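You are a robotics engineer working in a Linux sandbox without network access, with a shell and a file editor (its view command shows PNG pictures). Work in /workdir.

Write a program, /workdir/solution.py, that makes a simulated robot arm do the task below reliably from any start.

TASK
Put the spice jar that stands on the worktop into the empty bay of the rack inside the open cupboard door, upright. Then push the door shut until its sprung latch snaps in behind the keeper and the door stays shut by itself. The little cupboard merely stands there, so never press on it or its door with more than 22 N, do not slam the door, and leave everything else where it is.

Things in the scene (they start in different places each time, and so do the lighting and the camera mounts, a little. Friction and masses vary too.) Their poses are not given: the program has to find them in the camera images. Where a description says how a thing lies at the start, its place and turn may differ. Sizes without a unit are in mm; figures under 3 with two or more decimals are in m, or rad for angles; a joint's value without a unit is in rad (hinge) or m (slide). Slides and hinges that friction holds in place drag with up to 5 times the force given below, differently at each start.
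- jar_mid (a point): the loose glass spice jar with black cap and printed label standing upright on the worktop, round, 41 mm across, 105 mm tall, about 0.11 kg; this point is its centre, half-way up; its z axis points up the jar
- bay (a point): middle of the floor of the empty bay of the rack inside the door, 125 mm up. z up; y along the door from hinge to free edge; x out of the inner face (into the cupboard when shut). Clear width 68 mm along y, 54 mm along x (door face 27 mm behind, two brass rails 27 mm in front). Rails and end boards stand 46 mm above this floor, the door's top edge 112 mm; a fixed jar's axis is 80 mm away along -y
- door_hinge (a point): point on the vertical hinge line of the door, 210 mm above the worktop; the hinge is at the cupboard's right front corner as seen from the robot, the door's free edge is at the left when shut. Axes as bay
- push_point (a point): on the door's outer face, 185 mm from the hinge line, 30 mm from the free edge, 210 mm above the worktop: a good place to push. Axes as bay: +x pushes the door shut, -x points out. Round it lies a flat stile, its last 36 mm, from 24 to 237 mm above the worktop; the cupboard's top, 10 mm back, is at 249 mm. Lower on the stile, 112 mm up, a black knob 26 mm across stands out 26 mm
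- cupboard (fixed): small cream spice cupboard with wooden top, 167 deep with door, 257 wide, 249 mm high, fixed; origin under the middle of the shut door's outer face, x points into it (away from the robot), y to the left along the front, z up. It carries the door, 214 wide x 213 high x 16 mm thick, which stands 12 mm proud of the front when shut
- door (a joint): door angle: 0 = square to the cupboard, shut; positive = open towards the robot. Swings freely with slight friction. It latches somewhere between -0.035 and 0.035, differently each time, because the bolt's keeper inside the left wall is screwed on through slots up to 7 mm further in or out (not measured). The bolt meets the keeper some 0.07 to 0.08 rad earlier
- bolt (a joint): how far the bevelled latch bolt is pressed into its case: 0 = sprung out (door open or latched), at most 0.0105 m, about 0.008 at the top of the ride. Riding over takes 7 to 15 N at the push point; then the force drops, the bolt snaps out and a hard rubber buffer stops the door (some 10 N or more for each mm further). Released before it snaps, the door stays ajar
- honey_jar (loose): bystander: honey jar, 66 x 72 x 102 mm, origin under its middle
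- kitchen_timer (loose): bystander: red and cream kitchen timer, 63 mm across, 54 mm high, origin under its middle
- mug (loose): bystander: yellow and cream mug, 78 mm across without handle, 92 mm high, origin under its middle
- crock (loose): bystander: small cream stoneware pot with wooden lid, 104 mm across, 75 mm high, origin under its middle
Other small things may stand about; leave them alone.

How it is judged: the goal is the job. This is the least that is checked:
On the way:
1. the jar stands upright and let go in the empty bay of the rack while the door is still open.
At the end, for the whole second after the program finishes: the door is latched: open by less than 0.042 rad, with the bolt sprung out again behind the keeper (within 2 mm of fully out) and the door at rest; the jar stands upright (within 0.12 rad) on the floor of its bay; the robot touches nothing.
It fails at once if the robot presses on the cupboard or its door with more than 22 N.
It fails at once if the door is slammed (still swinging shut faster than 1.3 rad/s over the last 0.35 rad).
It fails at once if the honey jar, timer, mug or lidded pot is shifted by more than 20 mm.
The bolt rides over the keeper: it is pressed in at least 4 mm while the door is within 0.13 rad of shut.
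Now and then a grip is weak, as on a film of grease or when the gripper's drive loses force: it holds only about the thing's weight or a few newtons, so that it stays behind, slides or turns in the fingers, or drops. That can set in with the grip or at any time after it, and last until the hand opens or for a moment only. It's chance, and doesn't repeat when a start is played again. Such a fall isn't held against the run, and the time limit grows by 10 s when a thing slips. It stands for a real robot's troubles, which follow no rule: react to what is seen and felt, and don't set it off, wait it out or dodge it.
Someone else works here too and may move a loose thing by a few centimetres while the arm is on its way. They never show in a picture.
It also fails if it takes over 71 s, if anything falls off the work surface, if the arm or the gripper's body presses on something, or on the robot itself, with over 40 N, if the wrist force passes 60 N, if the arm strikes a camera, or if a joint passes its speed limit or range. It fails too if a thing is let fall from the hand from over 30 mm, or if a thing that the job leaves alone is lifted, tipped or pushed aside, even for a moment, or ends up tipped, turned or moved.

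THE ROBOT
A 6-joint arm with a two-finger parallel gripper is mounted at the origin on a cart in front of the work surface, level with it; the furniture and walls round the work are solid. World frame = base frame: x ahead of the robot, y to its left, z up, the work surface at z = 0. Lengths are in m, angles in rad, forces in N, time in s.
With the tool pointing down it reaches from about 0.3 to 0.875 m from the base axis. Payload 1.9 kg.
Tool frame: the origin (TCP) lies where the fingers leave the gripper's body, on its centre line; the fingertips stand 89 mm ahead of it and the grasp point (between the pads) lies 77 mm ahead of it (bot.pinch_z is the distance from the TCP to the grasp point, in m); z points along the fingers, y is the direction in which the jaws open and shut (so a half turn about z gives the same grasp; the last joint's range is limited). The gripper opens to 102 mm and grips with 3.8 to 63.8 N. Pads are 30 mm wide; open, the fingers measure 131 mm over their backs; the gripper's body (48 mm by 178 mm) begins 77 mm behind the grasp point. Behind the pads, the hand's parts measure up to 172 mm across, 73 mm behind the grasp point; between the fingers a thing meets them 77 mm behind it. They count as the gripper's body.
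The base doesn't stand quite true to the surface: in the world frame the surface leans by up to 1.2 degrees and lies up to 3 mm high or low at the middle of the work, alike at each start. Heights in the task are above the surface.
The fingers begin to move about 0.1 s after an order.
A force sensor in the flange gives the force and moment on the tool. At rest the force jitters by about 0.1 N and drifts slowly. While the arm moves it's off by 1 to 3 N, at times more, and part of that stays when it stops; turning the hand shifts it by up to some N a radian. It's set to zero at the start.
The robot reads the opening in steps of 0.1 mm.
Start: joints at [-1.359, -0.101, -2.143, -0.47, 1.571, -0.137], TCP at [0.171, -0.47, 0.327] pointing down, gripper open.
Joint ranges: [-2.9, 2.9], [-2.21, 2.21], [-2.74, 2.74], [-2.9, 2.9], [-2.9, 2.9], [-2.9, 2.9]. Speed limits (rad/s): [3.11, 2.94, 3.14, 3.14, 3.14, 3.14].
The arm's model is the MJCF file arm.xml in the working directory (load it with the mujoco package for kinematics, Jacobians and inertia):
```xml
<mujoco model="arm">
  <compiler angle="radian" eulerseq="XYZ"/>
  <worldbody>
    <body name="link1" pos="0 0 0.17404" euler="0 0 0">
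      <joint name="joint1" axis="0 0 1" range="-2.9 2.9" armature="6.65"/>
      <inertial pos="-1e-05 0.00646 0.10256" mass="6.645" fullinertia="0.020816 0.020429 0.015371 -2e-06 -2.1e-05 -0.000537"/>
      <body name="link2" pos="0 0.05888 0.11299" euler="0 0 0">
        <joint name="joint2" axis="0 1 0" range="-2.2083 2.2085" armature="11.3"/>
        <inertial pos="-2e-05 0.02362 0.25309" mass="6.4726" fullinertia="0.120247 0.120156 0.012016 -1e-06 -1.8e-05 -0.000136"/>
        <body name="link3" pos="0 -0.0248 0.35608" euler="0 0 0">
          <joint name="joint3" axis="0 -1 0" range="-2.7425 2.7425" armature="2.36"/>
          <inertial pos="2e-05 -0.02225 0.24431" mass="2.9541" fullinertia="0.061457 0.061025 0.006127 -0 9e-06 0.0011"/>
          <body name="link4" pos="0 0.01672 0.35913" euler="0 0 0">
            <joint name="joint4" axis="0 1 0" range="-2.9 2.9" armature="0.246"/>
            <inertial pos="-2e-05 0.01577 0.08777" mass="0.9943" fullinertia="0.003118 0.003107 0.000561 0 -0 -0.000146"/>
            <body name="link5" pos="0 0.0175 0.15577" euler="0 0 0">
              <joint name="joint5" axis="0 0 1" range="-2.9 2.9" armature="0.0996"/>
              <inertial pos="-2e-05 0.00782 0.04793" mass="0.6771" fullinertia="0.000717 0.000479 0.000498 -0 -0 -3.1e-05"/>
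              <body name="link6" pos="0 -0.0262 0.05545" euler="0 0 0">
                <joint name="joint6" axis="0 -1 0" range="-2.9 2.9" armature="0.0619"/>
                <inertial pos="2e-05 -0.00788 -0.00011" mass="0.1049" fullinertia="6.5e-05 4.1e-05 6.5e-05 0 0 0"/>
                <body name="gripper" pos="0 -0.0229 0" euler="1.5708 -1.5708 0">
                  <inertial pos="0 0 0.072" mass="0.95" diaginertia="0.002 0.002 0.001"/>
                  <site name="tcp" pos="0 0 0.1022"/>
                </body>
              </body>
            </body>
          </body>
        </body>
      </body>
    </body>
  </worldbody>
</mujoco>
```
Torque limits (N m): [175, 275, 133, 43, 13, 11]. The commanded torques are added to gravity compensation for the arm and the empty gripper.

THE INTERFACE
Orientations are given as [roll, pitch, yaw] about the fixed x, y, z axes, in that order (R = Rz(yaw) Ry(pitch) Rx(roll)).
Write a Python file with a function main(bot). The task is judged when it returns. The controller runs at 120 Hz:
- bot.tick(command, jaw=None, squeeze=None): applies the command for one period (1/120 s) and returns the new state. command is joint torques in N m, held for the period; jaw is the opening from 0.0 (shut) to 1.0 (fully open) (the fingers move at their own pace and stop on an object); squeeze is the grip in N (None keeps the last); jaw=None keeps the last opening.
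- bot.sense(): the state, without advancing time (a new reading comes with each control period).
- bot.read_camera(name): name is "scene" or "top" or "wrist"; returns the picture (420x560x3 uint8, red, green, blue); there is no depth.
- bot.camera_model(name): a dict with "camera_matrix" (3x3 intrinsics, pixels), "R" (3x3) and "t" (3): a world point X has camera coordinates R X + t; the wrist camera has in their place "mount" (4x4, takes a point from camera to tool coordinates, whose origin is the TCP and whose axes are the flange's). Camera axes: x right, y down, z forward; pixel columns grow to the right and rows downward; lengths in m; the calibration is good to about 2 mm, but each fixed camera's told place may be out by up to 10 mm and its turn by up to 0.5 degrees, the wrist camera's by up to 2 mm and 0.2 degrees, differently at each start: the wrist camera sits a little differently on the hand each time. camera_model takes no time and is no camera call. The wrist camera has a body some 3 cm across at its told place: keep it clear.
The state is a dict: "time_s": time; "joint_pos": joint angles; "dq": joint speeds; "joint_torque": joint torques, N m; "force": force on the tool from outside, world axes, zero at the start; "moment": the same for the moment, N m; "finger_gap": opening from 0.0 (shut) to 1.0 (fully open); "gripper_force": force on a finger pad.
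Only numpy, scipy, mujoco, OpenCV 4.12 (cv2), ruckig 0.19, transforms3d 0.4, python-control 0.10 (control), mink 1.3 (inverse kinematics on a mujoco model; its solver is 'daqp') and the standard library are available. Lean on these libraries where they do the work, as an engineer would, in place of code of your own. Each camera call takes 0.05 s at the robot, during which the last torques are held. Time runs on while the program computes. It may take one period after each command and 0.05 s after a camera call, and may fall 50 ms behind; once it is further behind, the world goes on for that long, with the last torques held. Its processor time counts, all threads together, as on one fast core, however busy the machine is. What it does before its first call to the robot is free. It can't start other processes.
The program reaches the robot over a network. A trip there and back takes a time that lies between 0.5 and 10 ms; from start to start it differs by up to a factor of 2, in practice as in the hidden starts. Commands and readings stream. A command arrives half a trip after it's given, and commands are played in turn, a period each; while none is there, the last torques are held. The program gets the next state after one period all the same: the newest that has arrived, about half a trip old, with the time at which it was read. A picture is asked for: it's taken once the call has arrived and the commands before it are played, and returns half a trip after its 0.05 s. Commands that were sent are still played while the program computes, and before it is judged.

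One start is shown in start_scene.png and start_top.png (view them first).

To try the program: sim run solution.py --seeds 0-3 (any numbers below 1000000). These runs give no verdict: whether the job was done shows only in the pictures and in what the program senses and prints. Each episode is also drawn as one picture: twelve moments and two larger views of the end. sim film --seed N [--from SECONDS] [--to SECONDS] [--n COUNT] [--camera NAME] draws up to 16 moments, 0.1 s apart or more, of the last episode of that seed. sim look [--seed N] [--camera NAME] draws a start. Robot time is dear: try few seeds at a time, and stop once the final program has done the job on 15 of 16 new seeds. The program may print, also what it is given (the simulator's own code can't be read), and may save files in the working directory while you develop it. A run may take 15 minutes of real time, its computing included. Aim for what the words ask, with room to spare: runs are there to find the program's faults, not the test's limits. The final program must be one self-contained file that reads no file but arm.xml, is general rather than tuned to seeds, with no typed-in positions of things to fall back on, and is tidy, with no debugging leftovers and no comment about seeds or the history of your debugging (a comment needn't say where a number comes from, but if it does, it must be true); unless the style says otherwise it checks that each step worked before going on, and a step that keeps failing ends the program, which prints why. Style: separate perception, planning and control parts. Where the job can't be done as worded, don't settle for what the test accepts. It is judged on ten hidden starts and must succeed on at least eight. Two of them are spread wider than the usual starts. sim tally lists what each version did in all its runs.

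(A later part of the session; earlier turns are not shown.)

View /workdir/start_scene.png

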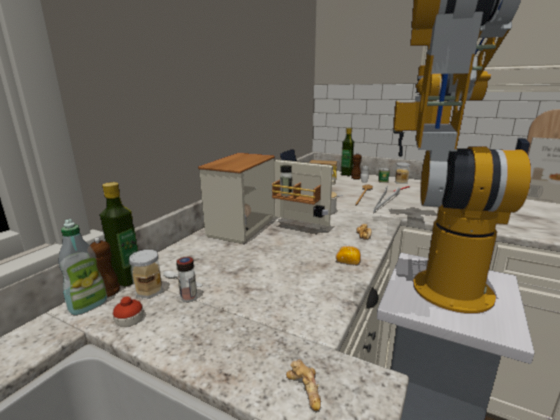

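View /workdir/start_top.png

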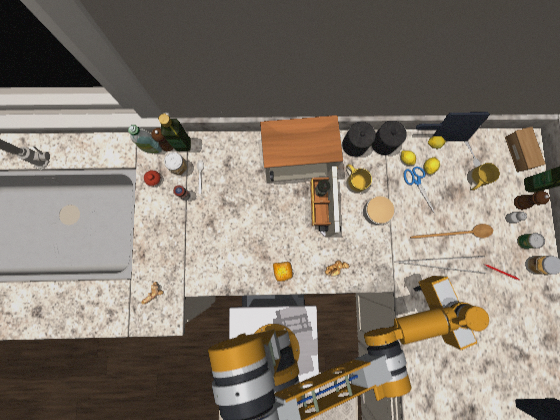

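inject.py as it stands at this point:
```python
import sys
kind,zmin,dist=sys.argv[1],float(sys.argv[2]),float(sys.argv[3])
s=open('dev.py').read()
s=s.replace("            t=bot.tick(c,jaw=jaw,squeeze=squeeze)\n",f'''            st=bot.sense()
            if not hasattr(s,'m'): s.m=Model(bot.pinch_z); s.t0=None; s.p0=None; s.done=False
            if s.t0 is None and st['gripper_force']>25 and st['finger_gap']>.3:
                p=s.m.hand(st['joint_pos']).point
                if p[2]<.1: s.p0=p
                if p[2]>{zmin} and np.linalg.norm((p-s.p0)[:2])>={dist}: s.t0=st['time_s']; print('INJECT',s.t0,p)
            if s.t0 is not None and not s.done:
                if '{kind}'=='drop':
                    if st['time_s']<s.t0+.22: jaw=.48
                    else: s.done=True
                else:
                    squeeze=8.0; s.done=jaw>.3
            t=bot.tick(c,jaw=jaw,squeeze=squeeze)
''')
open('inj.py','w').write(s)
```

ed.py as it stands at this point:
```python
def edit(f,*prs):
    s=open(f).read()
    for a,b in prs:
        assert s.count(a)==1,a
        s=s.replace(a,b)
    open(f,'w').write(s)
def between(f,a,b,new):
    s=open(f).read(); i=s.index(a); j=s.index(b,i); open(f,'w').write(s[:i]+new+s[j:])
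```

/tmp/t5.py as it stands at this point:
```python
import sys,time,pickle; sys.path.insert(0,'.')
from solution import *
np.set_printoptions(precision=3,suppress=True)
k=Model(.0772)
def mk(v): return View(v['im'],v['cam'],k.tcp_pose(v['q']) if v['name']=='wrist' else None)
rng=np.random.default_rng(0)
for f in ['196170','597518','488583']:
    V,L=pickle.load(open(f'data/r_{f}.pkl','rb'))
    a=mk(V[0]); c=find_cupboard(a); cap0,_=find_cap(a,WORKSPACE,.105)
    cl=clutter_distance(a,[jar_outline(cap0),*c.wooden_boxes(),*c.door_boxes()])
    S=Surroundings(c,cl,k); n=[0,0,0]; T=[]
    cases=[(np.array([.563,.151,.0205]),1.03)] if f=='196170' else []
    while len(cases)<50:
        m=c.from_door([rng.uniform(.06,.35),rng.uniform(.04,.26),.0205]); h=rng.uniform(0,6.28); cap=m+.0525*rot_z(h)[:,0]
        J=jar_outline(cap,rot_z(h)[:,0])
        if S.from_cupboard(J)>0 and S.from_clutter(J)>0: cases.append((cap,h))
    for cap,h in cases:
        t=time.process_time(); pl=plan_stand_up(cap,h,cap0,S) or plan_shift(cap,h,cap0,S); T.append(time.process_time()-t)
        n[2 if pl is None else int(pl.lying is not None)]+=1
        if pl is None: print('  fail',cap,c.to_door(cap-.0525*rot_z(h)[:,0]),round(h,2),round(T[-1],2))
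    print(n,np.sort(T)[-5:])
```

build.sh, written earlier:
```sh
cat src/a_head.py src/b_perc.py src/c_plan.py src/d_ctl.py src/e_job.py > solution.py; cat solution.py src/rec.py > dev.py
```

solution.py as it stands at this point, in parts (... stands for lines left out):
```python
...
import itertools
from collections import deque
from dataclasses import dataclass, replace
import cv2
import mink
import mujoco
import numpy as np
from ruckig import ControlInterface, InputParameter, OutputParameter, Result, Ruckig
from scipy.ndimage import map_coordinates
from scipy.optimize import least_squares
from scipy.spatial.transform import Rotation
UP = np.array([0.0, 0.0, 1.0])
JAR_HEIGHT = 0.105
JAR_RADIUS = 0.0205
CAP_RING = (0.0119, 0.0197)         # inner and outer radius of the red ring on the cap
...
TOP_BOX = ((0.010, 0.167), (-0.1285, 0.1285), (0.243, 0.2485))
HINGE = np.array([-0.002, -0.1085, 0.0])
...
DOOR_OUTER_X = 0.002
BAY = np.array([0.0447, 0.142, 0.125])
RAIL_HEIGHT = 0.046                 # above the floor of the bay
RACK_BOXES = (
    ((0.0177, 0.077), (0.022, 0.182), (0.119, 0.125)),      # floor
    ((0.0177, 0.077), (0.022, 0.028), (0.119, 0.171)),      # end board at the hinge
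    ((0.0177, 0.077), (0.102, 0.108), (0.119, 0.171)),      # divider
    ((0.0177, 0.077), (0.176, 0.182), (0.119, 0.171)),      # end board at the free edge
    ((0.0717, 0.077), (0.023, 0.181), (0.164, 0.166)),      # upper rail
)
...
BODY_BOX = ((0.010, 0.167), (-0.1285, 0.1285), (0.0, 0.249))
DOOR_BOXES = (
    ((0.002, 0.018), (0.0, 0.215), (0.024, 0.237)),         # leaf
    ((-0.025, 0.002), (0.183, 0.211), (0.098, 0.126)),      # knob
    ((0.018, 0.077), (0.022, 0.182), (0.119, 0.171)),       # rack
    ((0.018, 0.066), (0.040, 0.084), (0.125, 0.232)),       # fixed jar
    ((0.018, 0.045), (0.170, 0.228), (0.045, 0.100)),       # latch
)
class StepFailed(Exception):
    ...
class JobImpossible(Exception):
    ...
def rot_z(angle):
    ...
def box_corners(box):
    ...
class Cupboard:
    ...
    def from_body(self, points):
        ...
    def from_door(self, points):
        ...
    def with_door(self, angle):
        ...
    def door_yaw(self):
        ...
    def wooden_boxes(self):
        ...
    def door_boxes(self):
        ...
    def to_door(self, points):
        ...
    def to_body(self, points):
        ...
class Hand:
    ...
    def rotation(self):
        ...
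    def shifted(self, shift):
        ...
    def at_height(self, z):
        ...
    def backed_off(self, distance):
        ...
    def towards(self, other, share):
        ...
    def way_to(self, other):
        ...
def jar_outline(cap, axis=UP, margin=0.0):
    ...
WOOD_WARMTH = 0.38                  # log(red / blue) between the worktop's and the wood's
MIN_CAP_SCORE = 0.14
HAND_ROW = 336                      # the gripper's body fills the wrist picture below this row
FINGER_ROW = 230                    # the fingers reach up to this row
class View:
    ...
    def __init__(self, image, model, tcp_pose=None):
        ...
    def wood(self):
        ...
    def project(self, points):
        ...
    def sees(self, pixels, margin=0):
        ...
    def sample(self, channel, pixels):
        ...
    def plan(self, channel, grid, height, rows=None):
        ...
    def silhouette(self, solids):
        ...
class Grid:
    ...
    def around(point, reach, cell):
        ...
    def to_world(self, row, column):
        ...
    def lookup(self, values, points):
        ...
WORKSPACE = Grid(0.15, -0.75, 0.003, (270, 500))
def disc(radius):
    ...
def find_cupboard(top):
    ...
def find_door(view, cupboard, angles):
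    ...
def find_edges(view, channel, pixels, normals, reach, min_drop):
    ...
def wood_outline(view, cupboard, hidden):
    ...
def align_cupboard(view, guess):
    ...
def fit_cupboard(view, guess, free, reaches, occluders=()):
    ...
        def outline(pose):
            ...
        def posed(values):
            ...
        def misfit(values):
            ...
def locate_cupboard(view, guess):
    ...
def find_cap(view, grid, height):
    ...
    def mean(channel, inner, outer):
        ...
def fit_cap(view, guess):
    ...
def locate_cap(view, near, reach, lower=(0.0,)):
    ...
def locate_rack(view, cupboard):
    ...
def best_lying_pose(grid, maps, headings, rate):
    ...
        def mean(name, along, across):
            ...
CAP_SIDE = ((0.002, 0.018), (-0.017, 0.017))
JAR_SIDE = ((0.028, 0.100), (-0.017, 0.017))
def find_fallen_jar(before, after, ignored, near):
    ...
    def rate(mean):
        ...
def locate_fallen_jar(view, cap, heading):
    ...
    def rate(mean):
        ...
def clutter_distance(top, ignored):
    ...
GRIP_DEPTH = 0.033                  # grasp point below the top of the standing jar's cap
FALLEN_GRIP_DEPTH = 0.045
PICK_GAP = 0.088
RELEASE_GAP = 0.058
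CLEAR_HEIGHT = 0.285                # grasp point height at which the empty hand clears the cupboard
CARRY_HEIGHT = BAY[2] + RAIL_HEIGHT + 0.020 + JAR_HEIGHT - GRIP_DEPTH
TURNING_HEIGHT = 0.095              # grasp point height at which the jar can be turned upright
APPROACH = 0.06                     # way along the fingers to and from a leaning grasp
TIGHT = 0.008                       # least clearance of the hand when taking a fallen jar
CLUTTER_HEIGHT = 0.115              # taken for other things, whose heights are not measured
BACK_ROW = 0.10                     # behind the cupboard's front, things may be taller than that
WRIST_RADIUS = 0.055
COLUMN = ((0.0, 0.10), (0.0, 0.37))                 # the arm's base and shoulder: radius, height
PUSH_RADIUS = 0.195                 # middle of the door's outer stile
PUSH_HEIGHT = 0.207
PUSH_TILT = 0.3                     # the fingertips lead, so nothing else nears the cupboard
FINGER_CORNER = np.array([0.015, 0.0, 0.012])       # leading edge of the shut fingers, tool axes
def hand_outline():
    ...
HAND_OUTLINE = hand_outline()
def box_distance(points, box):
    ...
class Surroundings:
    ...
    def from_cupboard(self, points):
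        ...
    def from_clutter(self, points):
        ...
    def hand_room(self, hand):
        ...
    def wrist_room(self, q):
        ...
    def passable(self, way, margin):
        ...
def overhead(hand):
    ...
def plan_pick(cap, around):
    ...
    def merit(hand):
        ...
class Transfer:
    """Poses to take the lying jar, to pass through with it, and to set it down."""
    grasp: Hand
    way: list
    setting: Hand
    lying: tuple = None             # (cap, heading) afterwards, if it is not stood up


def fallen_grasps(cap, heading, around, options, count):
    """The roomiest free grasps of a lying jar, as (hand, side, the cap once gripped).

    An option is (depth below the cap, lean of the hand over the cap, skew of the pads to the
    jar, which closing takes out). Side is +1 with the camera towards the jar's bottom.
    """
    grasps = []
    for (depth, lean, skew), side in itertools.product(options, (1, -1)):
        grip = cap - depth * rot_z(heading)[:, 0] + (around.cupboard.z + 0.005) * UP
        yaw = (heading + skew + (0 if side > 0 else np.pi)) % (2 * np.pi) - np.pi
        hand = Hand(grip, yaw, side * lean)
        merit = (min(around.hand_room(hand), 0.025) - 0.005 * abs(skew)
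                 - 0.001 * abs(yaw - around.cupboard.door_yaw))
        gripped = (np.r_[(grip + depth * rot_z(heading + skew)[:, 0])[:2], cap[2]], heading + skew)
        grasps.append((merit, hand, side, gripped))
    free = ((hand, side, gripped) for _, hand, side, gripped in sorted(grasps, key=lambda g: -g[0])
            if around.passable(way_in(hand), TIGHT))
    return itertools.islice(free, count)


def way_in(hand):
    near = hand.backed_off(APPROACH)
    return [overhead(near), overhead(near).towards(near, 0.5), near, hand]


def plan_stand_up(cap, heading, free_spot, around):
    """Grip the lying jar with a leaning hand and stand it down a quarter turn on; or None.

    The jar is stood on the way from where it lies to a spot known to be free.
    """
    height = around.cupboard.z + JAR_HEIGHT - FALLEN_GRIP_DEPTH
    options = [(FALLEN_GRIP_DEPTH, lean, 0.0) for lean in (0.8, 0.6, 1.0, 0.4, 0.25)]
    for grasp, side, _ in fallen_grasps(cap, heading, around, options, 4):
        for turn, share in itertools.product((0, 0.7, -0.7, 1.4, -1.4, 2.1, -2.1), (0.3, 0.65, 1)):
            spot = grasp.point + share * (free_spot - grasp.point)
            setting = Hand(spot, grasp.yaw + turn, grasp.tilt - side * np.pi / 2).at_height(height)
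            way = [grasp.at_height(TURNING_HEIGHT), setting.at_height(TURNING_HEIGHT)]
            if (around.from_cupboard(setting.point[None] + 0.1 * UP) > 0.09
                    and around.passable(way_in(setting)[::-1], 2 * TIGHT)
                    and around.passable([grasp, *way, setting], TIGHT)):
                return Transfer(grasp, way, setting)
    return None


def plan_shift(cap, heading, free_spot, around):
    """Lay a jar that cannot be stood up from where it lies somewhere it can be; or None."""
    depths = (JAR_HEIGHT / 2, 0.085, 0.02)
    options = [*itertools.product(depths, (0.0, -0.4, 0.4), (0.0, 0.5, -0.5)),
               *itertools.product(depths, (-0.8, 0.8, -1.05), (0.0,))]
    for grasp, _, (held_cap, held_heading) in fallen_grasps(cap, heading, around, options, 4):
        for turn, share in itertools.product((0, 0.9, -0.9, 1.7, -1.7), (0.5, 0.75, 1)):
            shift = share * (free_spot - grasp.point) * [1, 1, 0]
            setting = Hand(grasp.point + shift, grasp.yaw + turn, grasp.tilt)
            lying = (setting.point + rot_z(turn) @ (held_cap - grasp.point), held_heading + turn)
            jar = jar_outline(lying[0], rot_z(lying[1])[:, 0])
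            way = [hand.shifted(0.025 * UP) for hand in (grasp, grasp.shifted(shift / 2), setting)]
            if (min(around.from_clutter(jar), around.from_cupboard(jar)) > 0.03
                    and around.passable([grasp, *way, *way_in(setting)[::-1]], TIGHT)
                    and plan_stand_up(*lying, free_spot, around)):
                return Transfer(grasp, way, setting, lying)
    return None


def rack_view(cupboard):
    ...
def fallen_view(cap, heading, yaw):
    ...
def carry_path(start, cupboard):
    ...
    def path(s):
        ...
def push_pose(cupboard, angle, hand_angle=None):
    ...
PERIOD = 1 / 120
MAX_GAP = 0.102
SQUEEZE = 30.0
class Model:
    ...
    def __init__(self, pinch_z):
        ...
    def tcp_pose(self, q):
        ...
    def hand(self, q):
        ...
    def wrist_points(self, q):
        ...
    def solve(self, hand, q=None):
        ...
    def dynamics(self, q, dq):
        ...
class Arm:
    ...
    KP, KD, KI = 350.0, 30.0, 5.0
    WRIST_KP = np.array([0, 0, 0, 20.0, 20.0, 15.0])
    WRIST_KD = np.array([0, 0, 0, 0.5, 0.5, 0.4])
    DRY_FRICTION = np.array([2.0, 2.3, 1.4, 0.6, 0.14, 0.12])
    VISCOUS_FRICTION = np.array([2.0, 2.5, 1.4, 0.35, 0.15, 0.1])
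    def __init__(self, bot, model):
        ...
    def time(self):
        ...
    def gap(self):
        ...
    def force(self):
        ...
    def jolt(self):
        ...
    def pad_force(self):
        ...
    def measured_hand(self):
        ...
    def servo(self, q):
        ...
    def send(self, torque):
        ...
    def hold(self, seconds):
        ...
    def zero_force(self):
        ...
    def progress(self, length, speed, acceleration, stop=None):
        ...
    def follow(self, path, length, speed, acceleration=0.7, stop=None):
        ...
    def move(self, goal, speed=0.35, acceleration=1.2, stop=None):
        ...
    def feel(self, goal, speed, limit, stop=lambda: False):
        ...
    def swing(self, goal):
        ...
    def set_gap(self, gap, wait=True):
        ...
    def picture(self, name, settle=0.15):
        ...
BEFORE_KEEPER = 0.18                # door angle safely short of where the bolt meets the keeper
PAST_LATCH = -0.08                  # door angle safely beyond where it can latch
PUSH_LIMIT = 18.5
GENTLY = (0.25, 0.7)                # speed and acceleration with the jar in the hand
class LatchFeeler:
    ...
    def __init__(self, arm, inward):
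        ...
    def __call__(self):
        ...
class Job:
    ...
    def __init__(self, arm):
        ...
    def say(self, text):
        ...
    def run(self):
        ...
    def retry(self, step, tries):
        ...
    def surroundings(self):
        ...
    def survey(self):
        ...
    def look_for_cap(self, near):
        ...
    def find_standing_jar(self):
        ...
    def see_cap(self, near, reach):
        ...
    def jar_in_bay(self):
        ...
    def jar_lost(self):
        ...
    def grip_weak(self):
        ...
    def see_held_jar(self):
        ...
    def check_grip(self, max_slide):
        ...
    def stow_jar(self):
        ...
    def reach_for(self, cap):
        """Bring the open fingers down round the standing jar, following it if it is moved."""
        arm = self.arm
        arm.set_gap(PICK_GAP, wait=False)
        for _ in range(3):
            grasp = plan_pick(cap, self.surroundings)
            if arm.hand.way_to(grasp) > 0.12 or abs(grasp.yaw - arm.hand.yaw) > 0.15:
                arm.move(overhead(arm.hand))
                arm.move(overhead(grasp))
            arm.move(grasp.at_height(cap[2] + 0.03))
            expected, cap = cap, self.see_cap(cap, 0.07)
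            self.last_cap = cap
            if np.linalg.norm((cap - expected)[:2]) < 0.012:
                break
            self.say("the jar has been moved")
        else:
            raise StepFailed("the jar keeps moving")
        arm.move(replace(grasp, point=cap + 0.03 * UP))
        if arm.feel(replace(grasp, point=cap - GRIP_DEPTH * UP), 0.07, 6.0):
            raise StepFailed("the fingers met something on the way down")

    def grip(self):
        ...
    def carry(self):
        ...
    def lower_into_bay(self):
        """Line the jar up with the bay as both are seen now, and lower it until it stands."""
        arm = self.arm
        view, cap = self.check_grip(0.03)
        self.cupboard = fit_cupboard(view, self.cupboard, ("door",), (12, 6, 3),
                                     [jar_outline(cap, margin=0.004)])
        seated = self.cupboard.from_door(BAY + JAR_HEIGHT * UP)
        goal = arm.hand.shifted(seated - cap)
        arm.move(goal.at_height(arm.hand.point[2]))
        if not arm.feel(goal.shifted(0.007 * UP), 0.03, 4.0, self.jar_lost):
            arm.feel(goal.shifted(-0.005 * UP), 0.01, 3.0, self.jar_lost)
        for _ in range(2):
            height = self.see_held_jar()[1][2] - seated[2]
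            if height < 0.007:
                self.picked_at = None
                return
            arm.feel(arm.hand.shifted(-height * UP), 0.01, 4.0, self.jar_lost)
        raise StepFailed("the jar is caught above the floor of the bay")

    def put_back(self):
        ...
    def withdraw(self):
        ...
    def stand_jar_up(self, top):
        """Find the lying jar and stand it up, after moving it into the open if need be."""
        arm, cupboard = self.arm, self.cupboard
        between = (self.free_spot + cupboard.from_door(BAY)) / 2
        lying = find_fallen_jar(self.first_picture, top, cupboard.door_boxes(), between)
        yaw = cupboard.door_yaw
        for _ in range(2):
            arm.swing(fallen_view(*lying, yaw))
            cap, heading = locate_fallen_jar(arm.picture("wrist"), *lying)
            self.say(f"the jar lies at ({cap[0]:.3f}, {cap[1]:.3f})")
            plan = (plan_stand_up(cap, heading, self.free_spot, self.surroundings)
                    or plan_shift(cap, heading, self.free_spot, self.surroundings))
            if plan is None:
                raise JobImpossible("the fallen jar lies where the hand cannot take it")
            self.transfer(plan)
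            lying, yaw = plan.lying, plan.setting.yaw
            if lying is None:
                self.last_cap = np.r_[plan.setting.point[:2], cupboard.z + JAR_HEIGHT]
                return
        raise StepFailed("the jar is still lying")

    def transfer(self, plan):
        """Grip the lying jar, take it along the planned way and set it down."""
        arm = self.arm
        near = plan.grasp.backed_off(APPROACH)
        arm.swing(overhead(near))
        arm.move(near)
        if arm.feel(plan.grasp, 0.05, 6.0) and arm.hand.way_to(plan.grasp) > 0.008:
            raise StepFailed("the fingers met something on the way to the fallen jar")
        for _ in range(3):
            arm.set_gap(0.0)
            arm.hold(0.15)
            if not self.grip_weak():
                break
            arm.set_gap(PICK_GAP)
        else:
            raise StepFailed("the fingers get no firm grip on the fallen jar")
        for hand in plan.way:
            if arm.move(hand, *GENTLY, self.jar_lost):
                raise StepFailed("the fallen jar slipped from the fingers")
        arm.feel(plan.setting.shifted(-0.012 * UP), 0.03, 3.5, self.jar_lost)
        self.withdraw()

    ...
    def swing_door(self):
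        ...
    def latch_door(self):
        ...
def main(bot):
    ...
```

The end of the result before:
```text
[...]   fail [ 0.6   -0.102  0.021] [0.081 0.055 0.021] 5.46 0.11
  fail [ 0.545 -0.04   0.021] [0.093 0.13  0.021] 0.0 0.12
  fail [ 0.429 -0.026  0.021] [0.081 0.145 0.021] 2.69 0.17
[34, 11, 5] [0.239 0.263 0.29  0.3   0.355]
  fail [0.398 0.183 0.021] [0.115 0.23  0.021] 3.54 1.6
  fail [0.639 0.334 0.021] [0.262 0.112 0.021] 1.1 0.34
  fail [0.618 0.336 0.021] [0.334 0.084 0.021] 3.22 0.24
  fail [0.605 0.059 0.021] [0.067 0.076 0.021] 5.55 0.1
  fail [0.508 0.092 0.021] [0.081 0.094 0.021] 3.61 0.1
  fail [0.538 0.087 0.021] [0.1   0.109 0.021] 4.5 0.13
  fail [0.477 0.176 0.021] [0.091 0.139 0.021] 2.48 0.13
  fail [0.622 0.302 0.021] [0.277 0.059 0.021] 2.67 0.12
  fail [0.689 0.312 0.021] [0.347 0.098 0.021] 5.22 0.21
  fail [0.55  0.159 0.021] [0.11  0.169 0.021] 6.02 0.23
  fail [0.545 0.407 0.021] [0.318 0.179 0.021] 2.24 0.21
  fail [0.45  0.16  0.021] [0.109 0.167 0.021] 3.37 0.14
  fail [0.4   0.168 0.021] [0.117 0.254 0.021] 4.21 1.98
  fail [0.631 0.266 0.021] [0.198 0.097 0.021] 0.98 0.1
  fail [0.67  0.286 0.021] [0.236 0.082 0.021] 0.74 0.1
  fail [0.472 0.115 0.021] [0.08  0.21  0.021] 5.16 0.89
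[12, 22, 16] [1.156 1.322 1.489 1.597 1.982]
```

```bash
cd /workdir; python inject.py drop .25 .10; sim run inj.py --seeds 7; python inject.py drop .16 0; sim run inj.py --seeds 10; python inject.py weak .15 0; sim run inj.py --seeds 13;  python inject.py weak .25 .08; sim run inj.py --seeds 14
```

```text
seed 7: stopped at 71.00 s: out of time (71.0 s, 1.82 s of it while the program computed)
  peaks (forces smoothed over 0.04 s; joint_speed as a share of its limit): {'wrist_N': 8.95, 'joint_speed': 0.7}
  printed:
      1.8 s  cupboard at (0.619, 0.065), turned -0.10, door open 1.49
    INJECT 9.6 [0.46575486 0.12368731 0.26378813]
     10.1 s  the jar is not in the hand
     12.0 s  the jar is not yet standing in its bay; trying again
     15.4 s  the jar lies at (0.563, 0.333)
     24.3 s  the jar lies at (0.497, 0.296)
     32.4 s  the jar is still lying
     32.4 s  the jar is not yet standing in its bay; trying again
     35.9 s  the jar lies at (0.462, 0.277)
     61.4 s  cap is [ 0.4 -0.7  1.6] mm from its place in the bay
seed 7 drawn, picture: /workdir/pics/film_13_7.png
1 run
seed 10: ran (40.44 s, 0.97 s of it while the program computed)
  peaks (forces smoothed over 0.04 s; joint_speed as a share of its limit): {'wrist_N': 8.98, 'joint_speed': 0.57}
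  printed:
      1.8 s  cupboard at (0.605, -0.008), turned -0.13, door open 1.38
      7.7 s  the grip is weak; trying again
    INJECT 9.9667 [0.43766378 0.2184181  0.16007283]
     10.4 s  the jar is not in the hand
     11.6 s  the jar is not yet standing in its bay; trying again
     25.8 s  cap is [ 0.7 -0.1 -0.1] mm from its place in the bay
     38.3 s  bolt rode over at 8.4 N, buffer near -0.002 rad, door stands 0.8 mm out from there
     39.1 s  done: the jar is in the rack and the door is latched
    data/r_755614.pkl
seed 10 drawn, picture: /workdir/pics/film_14_10.png
1 run
seed 13: ran (40.16 s, 0.81 s of it while the program computed)
  peaks (forces smoothed over 0.04 s; joint_speed as a share of its limit): {'wrist_N': 9.42, 'joint_speed': 0.57}; upsets: ['spice_jar was moved 32 mm at 2.6 s']
  printed:
      1.9 s  cupboard at (0.629, -0.043), turned -0.09, door open 1.53
    INJECT 8.225 [0.52267007 0.10038399 0.15147944]
      8.6 s  the grip has become weak
     12.8 s  the jar is not yet standing in its bay; trying again
     26.3 s  cap is [ 1.  -0.9  1.4] mm from its place in the bay
     38.1 s  bolt rode over at 8.6 N, buffer near 0.042 rad, door stands 0.9 mm out from there
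     38.9 s  done: the jar is in the rack and the door is latched
    data/r_010970.pkl
seed 13 drawn, picture: /workdir/pics/film_15_13.png
1 run
seed 14: ran (33.94 s, 0.82 s of it while the program computed)
  peaks (forces smoothed over 0.04 s; joint_speed as a share of its limit): {'wrist_N': 9.35, 'joint_speed': 0.58}
  printed:
      2.1 s  cupboard at (0.557, -0.101), turned 0.13, door open 1.39
    INJECT 10.325 [0.44968363 0.27378833 0.26207475]
     19.3 s  cap is [ 0.4 -0.2 -0.6] mm from its place in the bay
     31.8 s  bolt rode over at 8.8 N, buffer near 0.001 rad, door stands 0.4 mm out from there
     32.6 s  done: the jar is in the rack and the door is latched
    data/r_772206.pkl
seed 14 drawn, picture: /workdir/pics/film_16_14.png
1 run
```

```bash
cd /workdir; sim film --seed 7 --from 15 --to 48 --n 16 --camera top; python - <<'E'
import pickle
from solution import *
k=Model(.0772)
V,L=pickle.load(open('data/r_010970.pkl','rb'))
def mk(v): return View(v['im'],v['cam'],k.tcp_pose(v['q']) if v['name']=='wrist' else None)
c=locate_cupboard(mk(V[1]),find_cupboard(mk(V[0])))
f=cv2.imread('pics/film_15_13.png')[675:,:600]; f=cv2.resize(f,(560,420))
v=View(f[...,::-1],V[1]['cam'],k.tcp_pose(L[-1,1:7])); S=3
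im=cv2.resize(f,None,fx=S,fy=S,interpolation=2)
def line(P,col):
    u=((v.project(P)+.5)*S).astype(int); cv2.polylines(im,[u],False,col,1)
for a,col in ((0,(255,0,0)),(.035,(0,160,0)),(.07,(0,0,255))):
    line(c.with_door(a).from_door([[.002,.0,.237],[.002,.215,.237],[.018,.215,.237]]),col)
line(c.from_body([[.01,-.1285,.246],[.01,.1285,.246],[.1,.1285,.246]]),(0,255,255))
cv2.imwrite('m0.png',im[:700])
E
```

View /workdir/m0.png

View /workdir/pics/part_4_7.png

```text
picture: /workdir/pics/part_4_7.png
```

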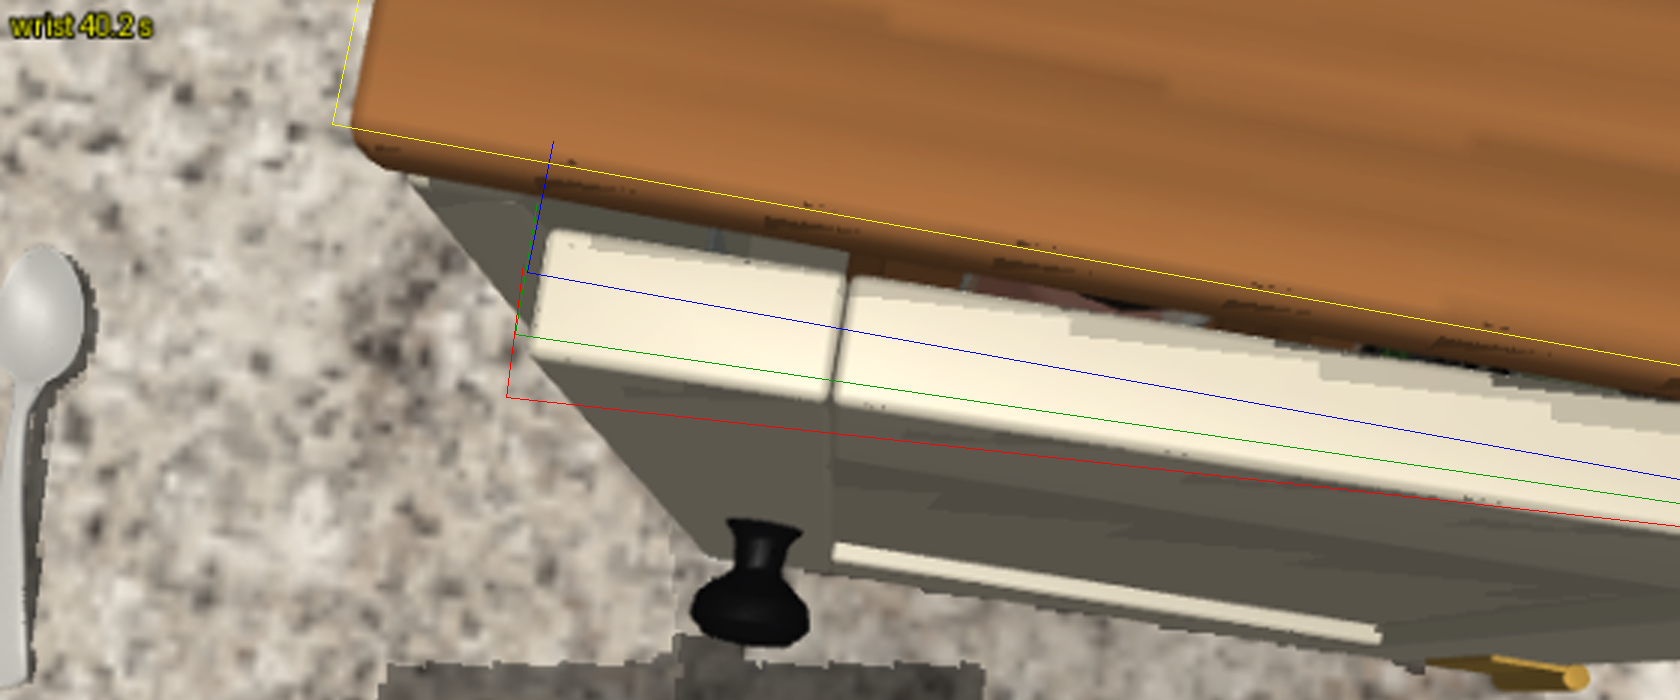

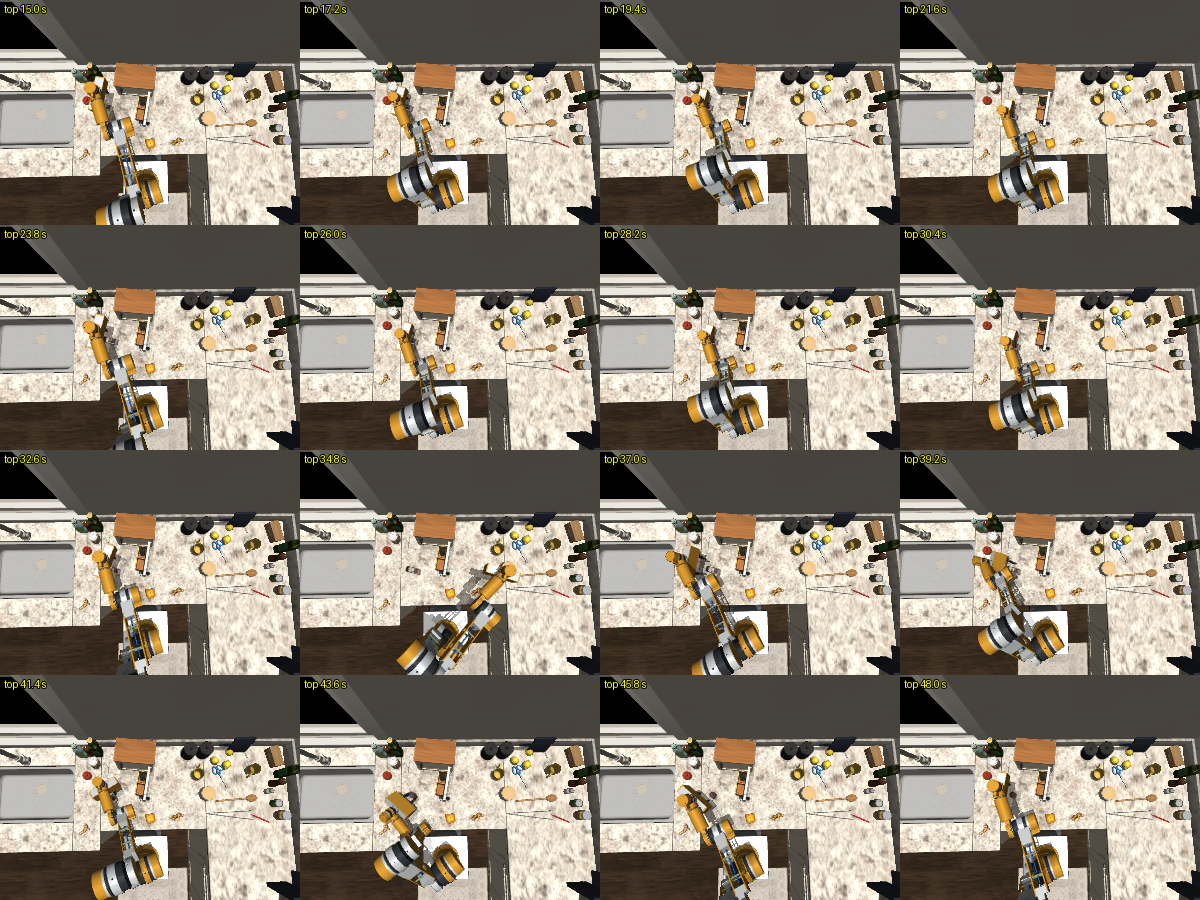

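```bash
cd /workdir; python - <<'E'
from ed import *
edit('src/c_plan.py',
("def fallen_grasps(cap, heading, around, options, count):","def fallen_grasps(cap, heading, around, options, margin):"),
("if around.passable(way_in(hand), TIGHT))\n    return itertools.islice(free, count)","if around.passable(way_in(hand), margin))\n    return itertools.islice(free, 4)"),
("def plan_stand_up(cap, heading, free_spot, around):","def plan_stand_up(cap, heading, free_spot, around, margin=TIGHT):"),
("for grasp, side, _ in fallen_grasps(cap, heading, around, options, 4):","for grasp, side, _ in fallen_grasps(cap, heading, around, options, margin):"),
("around.passable(way_in(setting)[::-1], 2 * TIGHT)","around.passable(way_in(setting)[::-1], margin + TIGHT)"),
("around.passable([grasp, *way, setting], TIGHT)","around.passable([grasp, *way, setting], margin)"),
("fallen_grasps(cap, heading, around, options, 4):\n        for turn, share in itertools.product((0, 0.9, -0.9, 1.7, -1.7), (0.5, 0.75, 1)):",
 "fallen_grasps(cap, heading, around, options, TIGHT):\n        for turn, share in itertools.product((0, 0.9, -0.9, 1.7, -1.7), (1, 0.75, 0.5)):"),
("and plan_stand_up(*lying, free_spot, around)):","and plan_stand_up(*lying, free_spot, around, 2.5 * TIGHT)):"))
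edit('src/e_job.py',("        for _ in range(2):\n            arm.swing(fallen_view","        for _ in range(3):\n            arm.swing(fallen_view"))
E
sh build.sh; python /tmp/t5.py | grep -v fail; awk 'length>100' solution.py; cat solution.py | sed -n '1,140p'; sed -n '/^# -* job/,$p' solution.py
```

```text
[19, 24, 7] [1.601 1.797 1.894 2.22  2.596]
[34, 11, 5] [0.267 0.279 0.303 0.355 0.373]
[12, 15, 23] [1.875 1.979 2.405 3.442 7.797]
"""Put the spice jar into the door rack of the little cupboard, then latch the door.

Parts: perception (pictures to poses), planning (poses to hand targets),
control (hand targets to torques) and the job, which runs and checks the steps.
"""
import itertools
from collections import deque
from dataclasses import dataclass, replace

import cv2
import mink
import mujoco
import numpy as np
from ruckig import ControlInterface, InputParameter, OutputParameter, Result, Ruckig
from scipy.ndimage import map_coordinates
from scipy.optimize import least_squares
from scipy.spatial.transform import Rotation

UP = np.array([0.0, 0.0, 1.0])

JAR_HEIGHT = 0.105
JAR_RADIUS = 0.0205
CAP_RING = (0.0119, 0.0197)         # inner and outer radius of the red ring on the cap

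# Cupboard frame: under the middle of the shut door's outer face, x into the cupboard.
TOP_BOX = ((0.010, 0.167), (-0.1285, 0.1285), (0.243, 0.2485))
HINGE = np.array([-0.002, -0.1085, 0.0])

# Door frame: on the hinge line at worktop level, x out of the inner face, y along the door.
DOOR_OUTER_X = 0.002
BAY = np.array([0.0447, 0.142, 0.125])
RAIL_HEIGHT = 0.046                 # above the floor of the bay
RACK_BOXES = (
    ((0.0177, 0.077), (0.022, 0.182), (0.119, 0.125)),      # floor
    ((0.0177, 0.077), (0.022, 0.028), (0.119, 0.171)),      # end board at the hinge
    ((0.0177, 0.077), (0.102, 0.108), (0.119, 0.171)),      # divider
    ((0.0177, 0.077), (0.176, 0.182), (0.119, 0.171)),      # end board at the free edge
    ((0.0717, 0.077), (0.023, 0.181), (0.164, 0.166)),      # upper rail
)

# Room that the cupboard and its door take up, for keeping clear of them.
BODY_BOX = ((0.010, 0.167), (-0.1285, 0.1285), (0.0, 0.249))
DOOR_BOXES = (
    ((0.002, 0.018), (0.0, 0.215), (0.024, 0.237)),         # leaf
    ((-0.025, 0.002), (0.183, 0.211), (0.098, 0.126)),      # knob
    ((0.018, 0.077), (0.022, 0.182), (0.119, 0.171)),       # rack
    ((0.018, 0.066), (0.040, 0.084), (0.125, 0.232)),       # fixed jar
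    ((0.018, 0.045), (0.170, 0.228), (0.045, 0.100)),       # latch
)


class StepFailed(Exception):
    """A step did not have the effect it should have."""


class JobImpossible(Exception):
    """Things are so that trying again cannot help."""


def rot_z(angle):
    c, s = np.cos(angle), np.sin(angle)
    return np.array([[c, -s, 0.0], [s, c, 0.0], [0.0, 0.0, 1.0]])


def box_corners(box):
    return np.array(list(itertools.product(*box)))


@dataclass(frozen=True)
class Cupboard:
    """Pose of the cupboard in the world, and the angle of its door."""
    x: float
    y: float
    yaw: float
    door: float
    z: float = 0.0

    def from_body(self, points):
        return np.asarray(points) @ rot_z(self.yaw).T + [self.x, self.y, self.z]

    def from_door(self, points):
        return np.asarray(points) @ rot_z(self.door_yaw).T + self.from_body(HINGE)

    def with_door(self, angle):
        return replace(self, door=angle)

    @property
    def door_yaw(self):
        return self.yaw + self.door

    def wooden_boxes(self):
        """Corners of the top and of the rack's parts, in the world."""
        rack = self.from_door([box_corners(box) for box in RACK_BOXES])
        return np.concatenate([[self.from_body(box_corners(TOP_BOX))], rack])

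    def door_boxes(self):
        return list(self.from_door([box_corners(box) for box in DOOR_BOXES]))

    def to_door(self, points):
        return (points - self.from_body(HINGE)) @ rot_z(self.door_yaw)

    def to_body(self, points):
        return (points - [self.x, self.y, self.z]) @ rot_z(self.yaw)


@dataclass(frozen=True)
class Hand:
    """Pose of the hand: its grasp point, the yaw of its x axis (the camera's side), and the
    tilt that swings the fingers from straight down towards that side."""
    point: np.ndarray
    yaw: float
    tilt: float = 0.0

    @property
    def rotation(self):
        return Rotation.from_euler("ZYX", [self.yaw, -self.tilt, np.pi]).as_matrix()

    def shifted(self, shift):
        return replace(self, point=self.point + shift)

    def at_height(self, z):
        return replace(self, point=np.r_[self.point[:2], z])

    def backed_off(self, distance):
        return self.shifted(-distance * self.rotation[:, 2])

    def towards(self, other, share):
        return Hand(self.point + share * (other.point - self.point),
                    self.yaw + share * (other.yaw - self.yaw),
                    self.tilt + share * (other.tilt - self.tilt))

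    def way_to(self, other):
        """Length of a move, with turning counted as the way of a point 0.17 m out."""
        return max(np.linalg.norm(other.point - self.point),
                   0.17 * np.hypot(other.yaw - self.yaw, other.tilt - self.tilt))


def jar_outline(cap, axis=UP, margin=0.0):
    """Points on the two rims of the jar, given its cap and the axis from bottom to cap."""
    across = Rotation.align_vectors([axis], [UP])[0].as_matrix()[:, :2]
# ------------------------------------------------------------------------- job

BEFORE_KEEPER = 0.18                # door angle safely short of where the bolt meets the keeper
PAST_LATCH = -0.08                  # door angle safely beyond where it can latch
PUSH_LIMIT = 18.5
GENTLY = (0.25, 0.7)                # speed and acceleration with the jar in the hand


class LatchFeeler:
    """Follows the force on the door: it rises on the bevel, drops, and rises at the buffer."""

    def __init__(self, arm, inward):
        self.arm, self.inward = arm, inward
        self.peak, self.peak_depth = 0.0, 0.0
        self.dropped = self.at_buffer = False

    def __call__(self):
        """True when the push has to end."""
        push = -self.arm.force @ self.inward
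        depth = self.arm.hand.point @ self.inward
        if not self.dropped:
            if push > self.peak:
                self.peak, self.peak_depth = push, depth
            self.dropped = self.peak > 4.0 and push < min(0.55 * self.peak, self.peak - 3.0)
        else:
            self.at_buffer = push > 8.0 and depth > self.peak_depth + 0.002
        return self.at_buffer or np.linalg.norm(self.arm.force) > PUSH_LIMIT


class Job:
    """Runs the steps, checks each one, and repeats those that fail."""

    def __init__(self, arm):
        self.arm = arm
        self.parked = arm.hand
        self.first_picture = None
        self.cupboard = None
        self.clutter = None
        self.free_spot = None       # where the jar stood at first
        self.last_cap = None        # where the standing jar's cap is expected, if anywhere
        self.picked_at = None       # hand pose from which the upright jar was lifted
        self.cap_in_hand = None     # the cap's place from the grasp point then, tool axes

    def say(self, text):
        print(f"{self.arm.time:5.1f} s  {text}")

    def run(self):
        self.retry(self.survey, 3)
        self.retry(self.stow_jar, 6)
        self.swing_door()
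        self.retry(self.latch_door, 3)
        self.say("done: the jar is in the rack and the door is latched")

    def retry(self, step, tries):
        for left in reversed(range(tries)):
            try:
                return step()
            except StepFailed as failure:
                if not left:
                    raise
                self.say(f"{failure}; trying again")

    @property
    def surroundings(self):
        return Surroundings(self.cupboard, self.clutter, self.arm.model)

    # Finding things

    def survey(self):
        """Find jar and cupboard from overhead, then measure the cupboard from close by."""
        self.arm.swing(self.parked)
        top = self.first_picture = self.arm.picture("top", settle=0.05)
        rough = find_cupboard(top)
        cap, score = find_cap(top, WORKSPACE, JAR_HEIGHT)
        if score < MIN_CAP_SCORE:
            raise StepFailed("the spice jar is not in the overhead picture")
        self.free_spot = self.last_cap = cap
        self.clutter = clutter_distance(
            top, [jar_outline(cap), *rough.wooden_boxes(), *rough.door_boxes()])
        self.arm.swing(rack_view(rough))
        c = self.cupboard = locate_cupboard(self.arm.picture("wrist"), rough)
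        self.say(f"cupboard at ({c.x:.3f}, {c.y:.3f}), turned {c.yaw:.2f}, door open {c.door:.2f}")

    def look_for_cap(self, near):
        """The cap of a jar standing near this point, seen from high above; or None."""
        self.arm.swing(overhead(plan_pick(near, self.surroundings)))
        cap = locate_cap(self.arm.picture("wrist"), near, 0.09)
        return cap if cap is not None and abs(cap[2] - near[2]) < 0.025 else None

    def find_standing_jar(self):
        """The jar's cap. A jar that is not where it should be is sought, and stood up."""
        cap = None if self.last_cap is None else self.look_for_cap(self.last_cap)
        if cap is None:
            self.arm.swing(self.parked)
            top = self.arm.picture("top")
            self.last_cap, score = find_cap(top, WORKSPACE, JAR_HEIGHT)
            if score < MIN_CAP_SCORE:
                self.last_cap = None
                self.stand_jar_up(top)
            cap = self.look_for_cap(self.last_cap)
        if cap is None:
            self.last_cap = None
            raise StepFailed("the jar does not stand where it should")
        self.last_cap = np.r_[cap[:2], self.cupboard.z + JAR_HEIGHT]
        return self.last_cap

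    def see_cap(self, near, reach):
        cap = locate_cap(self.arm.picture("wrist"), near, reach)
        if cap is None:
            raise StepFailed("the jar is no longer under the hand")
        return cap

    def jar_in_bay(self):
        """Look into the rack. True if the jar stands upright on the floor of its bay."""
        self.arm.move(rack_view(self.cupboard))
        self.cupboard, cap = locate_rack(self.arm.picture("wrist"), self.cupboard)
        if cap is None:
            return False
        offset = self.cupboard.to_door(cap) - BAY - JAR_HEIGHT * UP
        self.say(f"cap is {np.round(1000 * offset, 1)} mm from its place in the bay")
        return bool(np.all(np.abs(offset) < [0.010, 0.017, 0.012]))

    # Watching the grip

    def jar_lost(self):
        return abs(self.arm.gap - 2 * JAR_RADIUS) > 0.006

    def grip_weak(self):
        return self.jar_lost() or self.arm.pad_force < 0.7 * SQUEEZE

    def see_held_jar(self):
        """A wrist picture, the held jar's cap in the world, and its place in the hand."""
        view = self.arm.picture("wrist")
        if self.jar_lost():
            raise StepFailed("the jar is not in the hand")
        hand = self.arm.measured_hand()
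        cap = locate_cap(view, hand.point + GRIP_DEPTH * UP, 0.015, (0.0, 0.012, 0.024, 0.036))
        if cap is None:
            raise StepFailed("the held jar's cap is out of place")
        return view, cap, (cap - hand.point) @ hand.rotation

    def check_grip(self, max_slide):
        """Fail if the jar has turned in the fingers or slid too far down; else (view, cap)."""
        view, cap, in_hand = self.see_held_jar()
        sideways, _, slide = in_hand - self.cap_in_hand
        if abs(sideways) > 0.003 or slide > max_slide:
            raise StepFailed(f"the jar has slid {1000 * slide:.0f} mm down in the fingers "
                             f"and {1000 * sideways:.0f} mm sideways")
        return view, cap

    # Moving the jar

    def stow_jar(self):
        """One try at getting the jar from wherever it is into the bay."""
        try:
            self.reach_for(self.find_standing_jar())
            self.retry(self.grip, 3)
            self.carry()
            self.lower_into_bay()
        except StepFailed as failure:
            self.say(failure)
            if self.picked_at is not None and not self.jar_lost():
                self.put_back()
        self.withdraw()
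        from_bay = np.linalg.norm((self.arm.hand.point - self.cupboard.from_door(BAY))[:2])
        if not (from_bay < 0.15 and self.jar_in_bay()):
            raise StepFailed("the jar is not yet standing in its bay")

    def reach_for(self, cap):
        """Bring the open fingers down round the standing jar, following it if it is moved."""
        arm = self.arm
        arm.set_gap(PICK_GAP, wait=False)
        for _ in range(3):
            grasp = plan_pick(cap, self.surroundings)
            if arm.hand.way_to(grasp) > 0.12 or abs(grasp.yaw - arm.hand.yaw) > 0.15:
                arm.move(overhead(arm.hand))
                arm.move(overhead(grasp))
            arm.move(grasp.at_height(cap[2] + 0.03))
            expected, cap = cap, self.see_cap(cap, 0.07)
            self.last_cap = cap
            if np.linalg.norm((cap - expected)[:2]) < 0.012:
                break
            self.say("the jar has been moved")
        else:
            raise StepFailed("the jar keeps moving")
        arm.move(replace(grasp, point=cap + 0.03 * UP))
        if arm.feel(replace(grasp, point=cap - GRIP_DEPTH * UP), 0.07, 6.0):
            raise StepFailed("the fingers met something on the way down")

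    def grip(self):
        """Centre on the jar, close the fingers and check that it comes along when lifted."""
        arm = self.arm
        cap = self.see_cap(arm.hand.point + GRIP_DEPTH * UP, 0.02)
        arm.move(replace(arm.hand, point=cap - GRIP_DEPTH * UP), 0.05)
        arm.set_gap(0.0)
        self.picked_at = arm.hand
        try:
            self.cap_in_hand = self.see_held_jar()[2]
            if not self.grip_weak():
                arm.move(arm.hand.shifted(0.012 * UP), *GENTLY)
                self.check_grip(0.003)
            if self.grip_weak():
                raise StepFailed("the grip is weak")
        except StepFailed:
            if not self.jar_lost():
                self.put_back()
            arm.set_gap(PICK_GAP)
            raise

    def carry(self):
        """Lift the jar and bring it to above the bay, stopping to look if the grip gives."""
        arm = self.arm
        arm.move(arm.hand.at_height(self.cupboard.z + CARRY_HEIGHT), *GENTLY, self.grip_weak)
        self.check_grip(0.006)
        if self.grip_weak() or arm.stopped:
            raise StepFailed("the grip has become weak")
        self.last_cap = None
        if arm.follow(*carry_path(arm.hand, self.cupboard), *GENTLY, self.grip_weak):
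            self.check_grip(0.012)
            arm.follow(*carry_path(arm.hand, self.cupboard), *GENTLY, self.jar_lost)

    def lower_into_bay(self):
        """Line the jar up with the bay as both are seen now, and lower it until it stands."""
        arm = self.arm
        view, cap = self.check_grip(0.03)
        self.cupboard = fit_cupboard(view, self.cupboard, ("door",), (12, 6, 3),
                                     [jar_outline(cap, margin=0.004)])
        seated = self.cupboard.from_door(BAY + JAR_HEIGHT * UP)
        goal = arm.hand.shifted(seated - cap)
        arm.move(goal.at_height(arm.hand.point[2]))
        if not arm.feel(goal.shifted(0.007 * UP), 0.03, 4.0, self.jar_lost):
            arm.feel(goal.shifted(-0.005 * UP), 0.01, 3.0, self.jar_lost)
        for _ in range(2):
            height = self.see_held_jar()[1][2] - seated[2]
            if height < 0.007:
                self.picked_at = None
                return
            arm.feel(arm.hand.shifted(-height * UP), 0.01, 4.0, self.jar_lost)
        raise StepFailed("the jar is caught above the floor of the bay")

    def put_back(self):
        """Stand the held jar down where it was picked up."""
        arm, spot = self.arm, self.picked_at
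        if np.linalg.norm((arm.hand.point - spot.point)[:2]) > 0.002:
            high = spot.at_height(self.cupboard.z + CARRY_HEIGHT)
            arm.move(arm.hand.at_height(high.point[2]), 0.1)
            path, length = carry_path(high, self.cupboard)
            shares = np.linspace(0, 1, 50)
            here = min(shares, key=lambda s: np.linalg.norm(path(s).point - arm.hand.point))
            arm.move(path(here))
            arm.follow(lambda s: path(here * (1 - s)), here * length, *GENTLY, self.jar_lost)
        slid_clear = spot.point[2] + GRIP_DEPTH + 0.02
        if not self.jar_lost() and arm.hand.point[2] > slid_clear:
            arm.move(spot.at_height(slid_clear), *GENTLY, self.jar_lost)
        if not self.jar_lost():
            arm.feel(spot.shifted(-0.001 * UP), 0.03, 4.0, self.jar_lost)
            self.last_cap = spot.point + GRIP_DEPTH * UP
        self.picked_at = None

    def withdraw(self):
        """Let go, and take the hand straight up to where it is clear of everything."""
        arm = self.arm
        self.picked_at = None
        if arm.gap < RELEASE_GAP - 0.002:
            arm.set_gap(RELEASE_GAP)
        if arm.hand.point[2] < CLEAR_HEIGHT:
            if abs(arm.hand.tilt) > 0.05:
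                arm.move(arm.hand.backed_off(APPROACH))
            arm.move(overhead(arm.hand))
        arm.set_gap(PICK_GAP, wait=False)

    def stand_jar_up(self, top):
        """Find the lying jar and stand it up, after moving it into the open if need be."""
        arm, cupboard = self.arm, self.cupboard
        between = (self.free_spot + cupboard.from_door(BAY)) / 2
        lying = find_fallen_jar(self.first_picture, top, cupboard.door_boxes(), between)
        yaw = cupboard.door_yaw
        for _ in range(3):
            arm.swing(fallen_view(*lying, yaw))
            cap, heading = locate_fallen_jar(arm.picture("wrist"), *lying)
            self.say(f"the jar lies at ({cap[0]:.3f}, {cap[1]:.3f})")
            plan = (plan_stand_up(cap, heading, self.free_spot, self.surroundings)
                    or plan_shift(cap, heading, self.free_spot, self.surroundings))
            if plan is None:
                raise JobImpossible("the fallen jar lies where the hand cannot take it")
            self.transfer(plan)
            lying, yaw = plan.lying, plan.setting.yaw
            if lying is None:
                self.last_cap = np.r_[plan.setting.point[:2], cupboard.z + JAR_HEIGHT]
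                return
        raise StepFailed("the jar is still lying")

    def transfer(self, plan):
        """Grip the lying jar, take it along the planned way and set it down."""
        arm = self.arm
        near = plan.grasp.backed_off(APPROACH)
        arm.swing(overhead(near))
        arm.move(near)
        if arm.feel(plan.grasp, 0.05, 6.0) and arm.hand.way_to(plan.grasp) > 0.008:
            raise StepFailed("the fingers met something on the way to the fallen jar")
        for _ in range(3):
            arm.set_gap(0.0)
            arm.hold(0.15)
            if not self.grip_weak():
                break
            arm.set_gap(PICK_GAP)
        else:
            raise StepFailed("the fingers get no firm grip on the fallen jar")
        for hand in plan.way:
            if arm.move(hand, *GENTLY, self.jar_lost):
                raise StepFailed("the fallen jar slipped from the fingers")
        arm.feel(plan.setting.shifted(-0.012 * UP), 0.03, 3.5, self.jar_lost)
        self.withdraw()

    # Shutting the door

    def swing_door(self):
        """Push the door round with the shut fingers, to just short of the keeper."""
        arm, cupboard = self.arm, self.cupboard
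        behind = push_pose(cupboard, cupboard.door + 0.09)
        arm.set_gap(0.0, wait=False)
        arm.move(behind.at_height(CLEAR_HEIGHT))
        if arm.feel(behind, 0.08, 7.0):
            arm.move(behind.at_height(CLEAR_HEIGHT))
            raise StepFailed("the fingers met something behind the door")
        for _ in range(2):
            start = arm.hand.yaw - cupboard.yaw
            sweep = start - BEFORE_KEEPER
            if not arm.follow(lambda share: push_pose(cupboard, start - share * sweep),
                              sweep * PUSH_RADIUS, 0.09, 0.12, lambda: arm.jolt > 10.0):
                return
            arm.move(push_pose(cupboard, arm.hand.yaw - cupboard.yaw + 0.05))
        raise StepFailed("something blocks the door")

    def latch_door(self):
        """Creep on until the bolt has snapped in, then feel that the door stays shut."""
        arm, cupboard = self.arm, self.cupboard
        inward = rot_z(cupboard.yaw)[:, 0]
        sweep = BEFORE_KEEPER - PAST_LATCH
        arm.move(push_pose(cupboard, BEFORE_KEEPER), 0.05)
        arm.zero_force()
        feeler = LatchFeeler(arm, inward)
        arm.follow(lambda share: push_pose(cupboard, BEFORE_KEEPER - share * sweep, BEFORE_KEEPER),
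                   sweep * PUSH_RADIUS, 0.008, stop=feeler)
        shut = arm.hand
        angle = -(cupboard.to_body(shut.point + shut.rotation @ FINGER_CORNER)[0]) / PUSH_RADIUS
        arm.move(shut.shifted(-0.016 * inward), 0.04)
        try:
            if not feeler.at_buffer:
                raise StepFailed(f"no snap of the latch was felt (pushed with {feeler.peak:.0f} N)")
            touched = arm.feel(shut.shifted(0.002 * inward), 0.012, 3.5)
            sprung = (shut.point - arm.hand.point) @ inward
            self.say(f"bolt rode over at {feeler.peak:.1f} N, buffer near {angle:.3f} rad, "
                     f"door stands {1000 * sprung:.1f} mm out from there")
            if not touched or sprung > 0.005:
                raise StepFailed("the door did not stay shut")
        finally:
            arm.move(shut.shifted(-0.04 * inward), 0.1)
            arm.hold(0.2)


def main(bot):
    job = Job(Arm(bot, Model(bot.pinch_z)))
    try:
        job.run()
    except (StepFailed, JobImpossible) as failure:
        job.say(f"giving up: {failure}")
        job.arm.hold(0.2)
```

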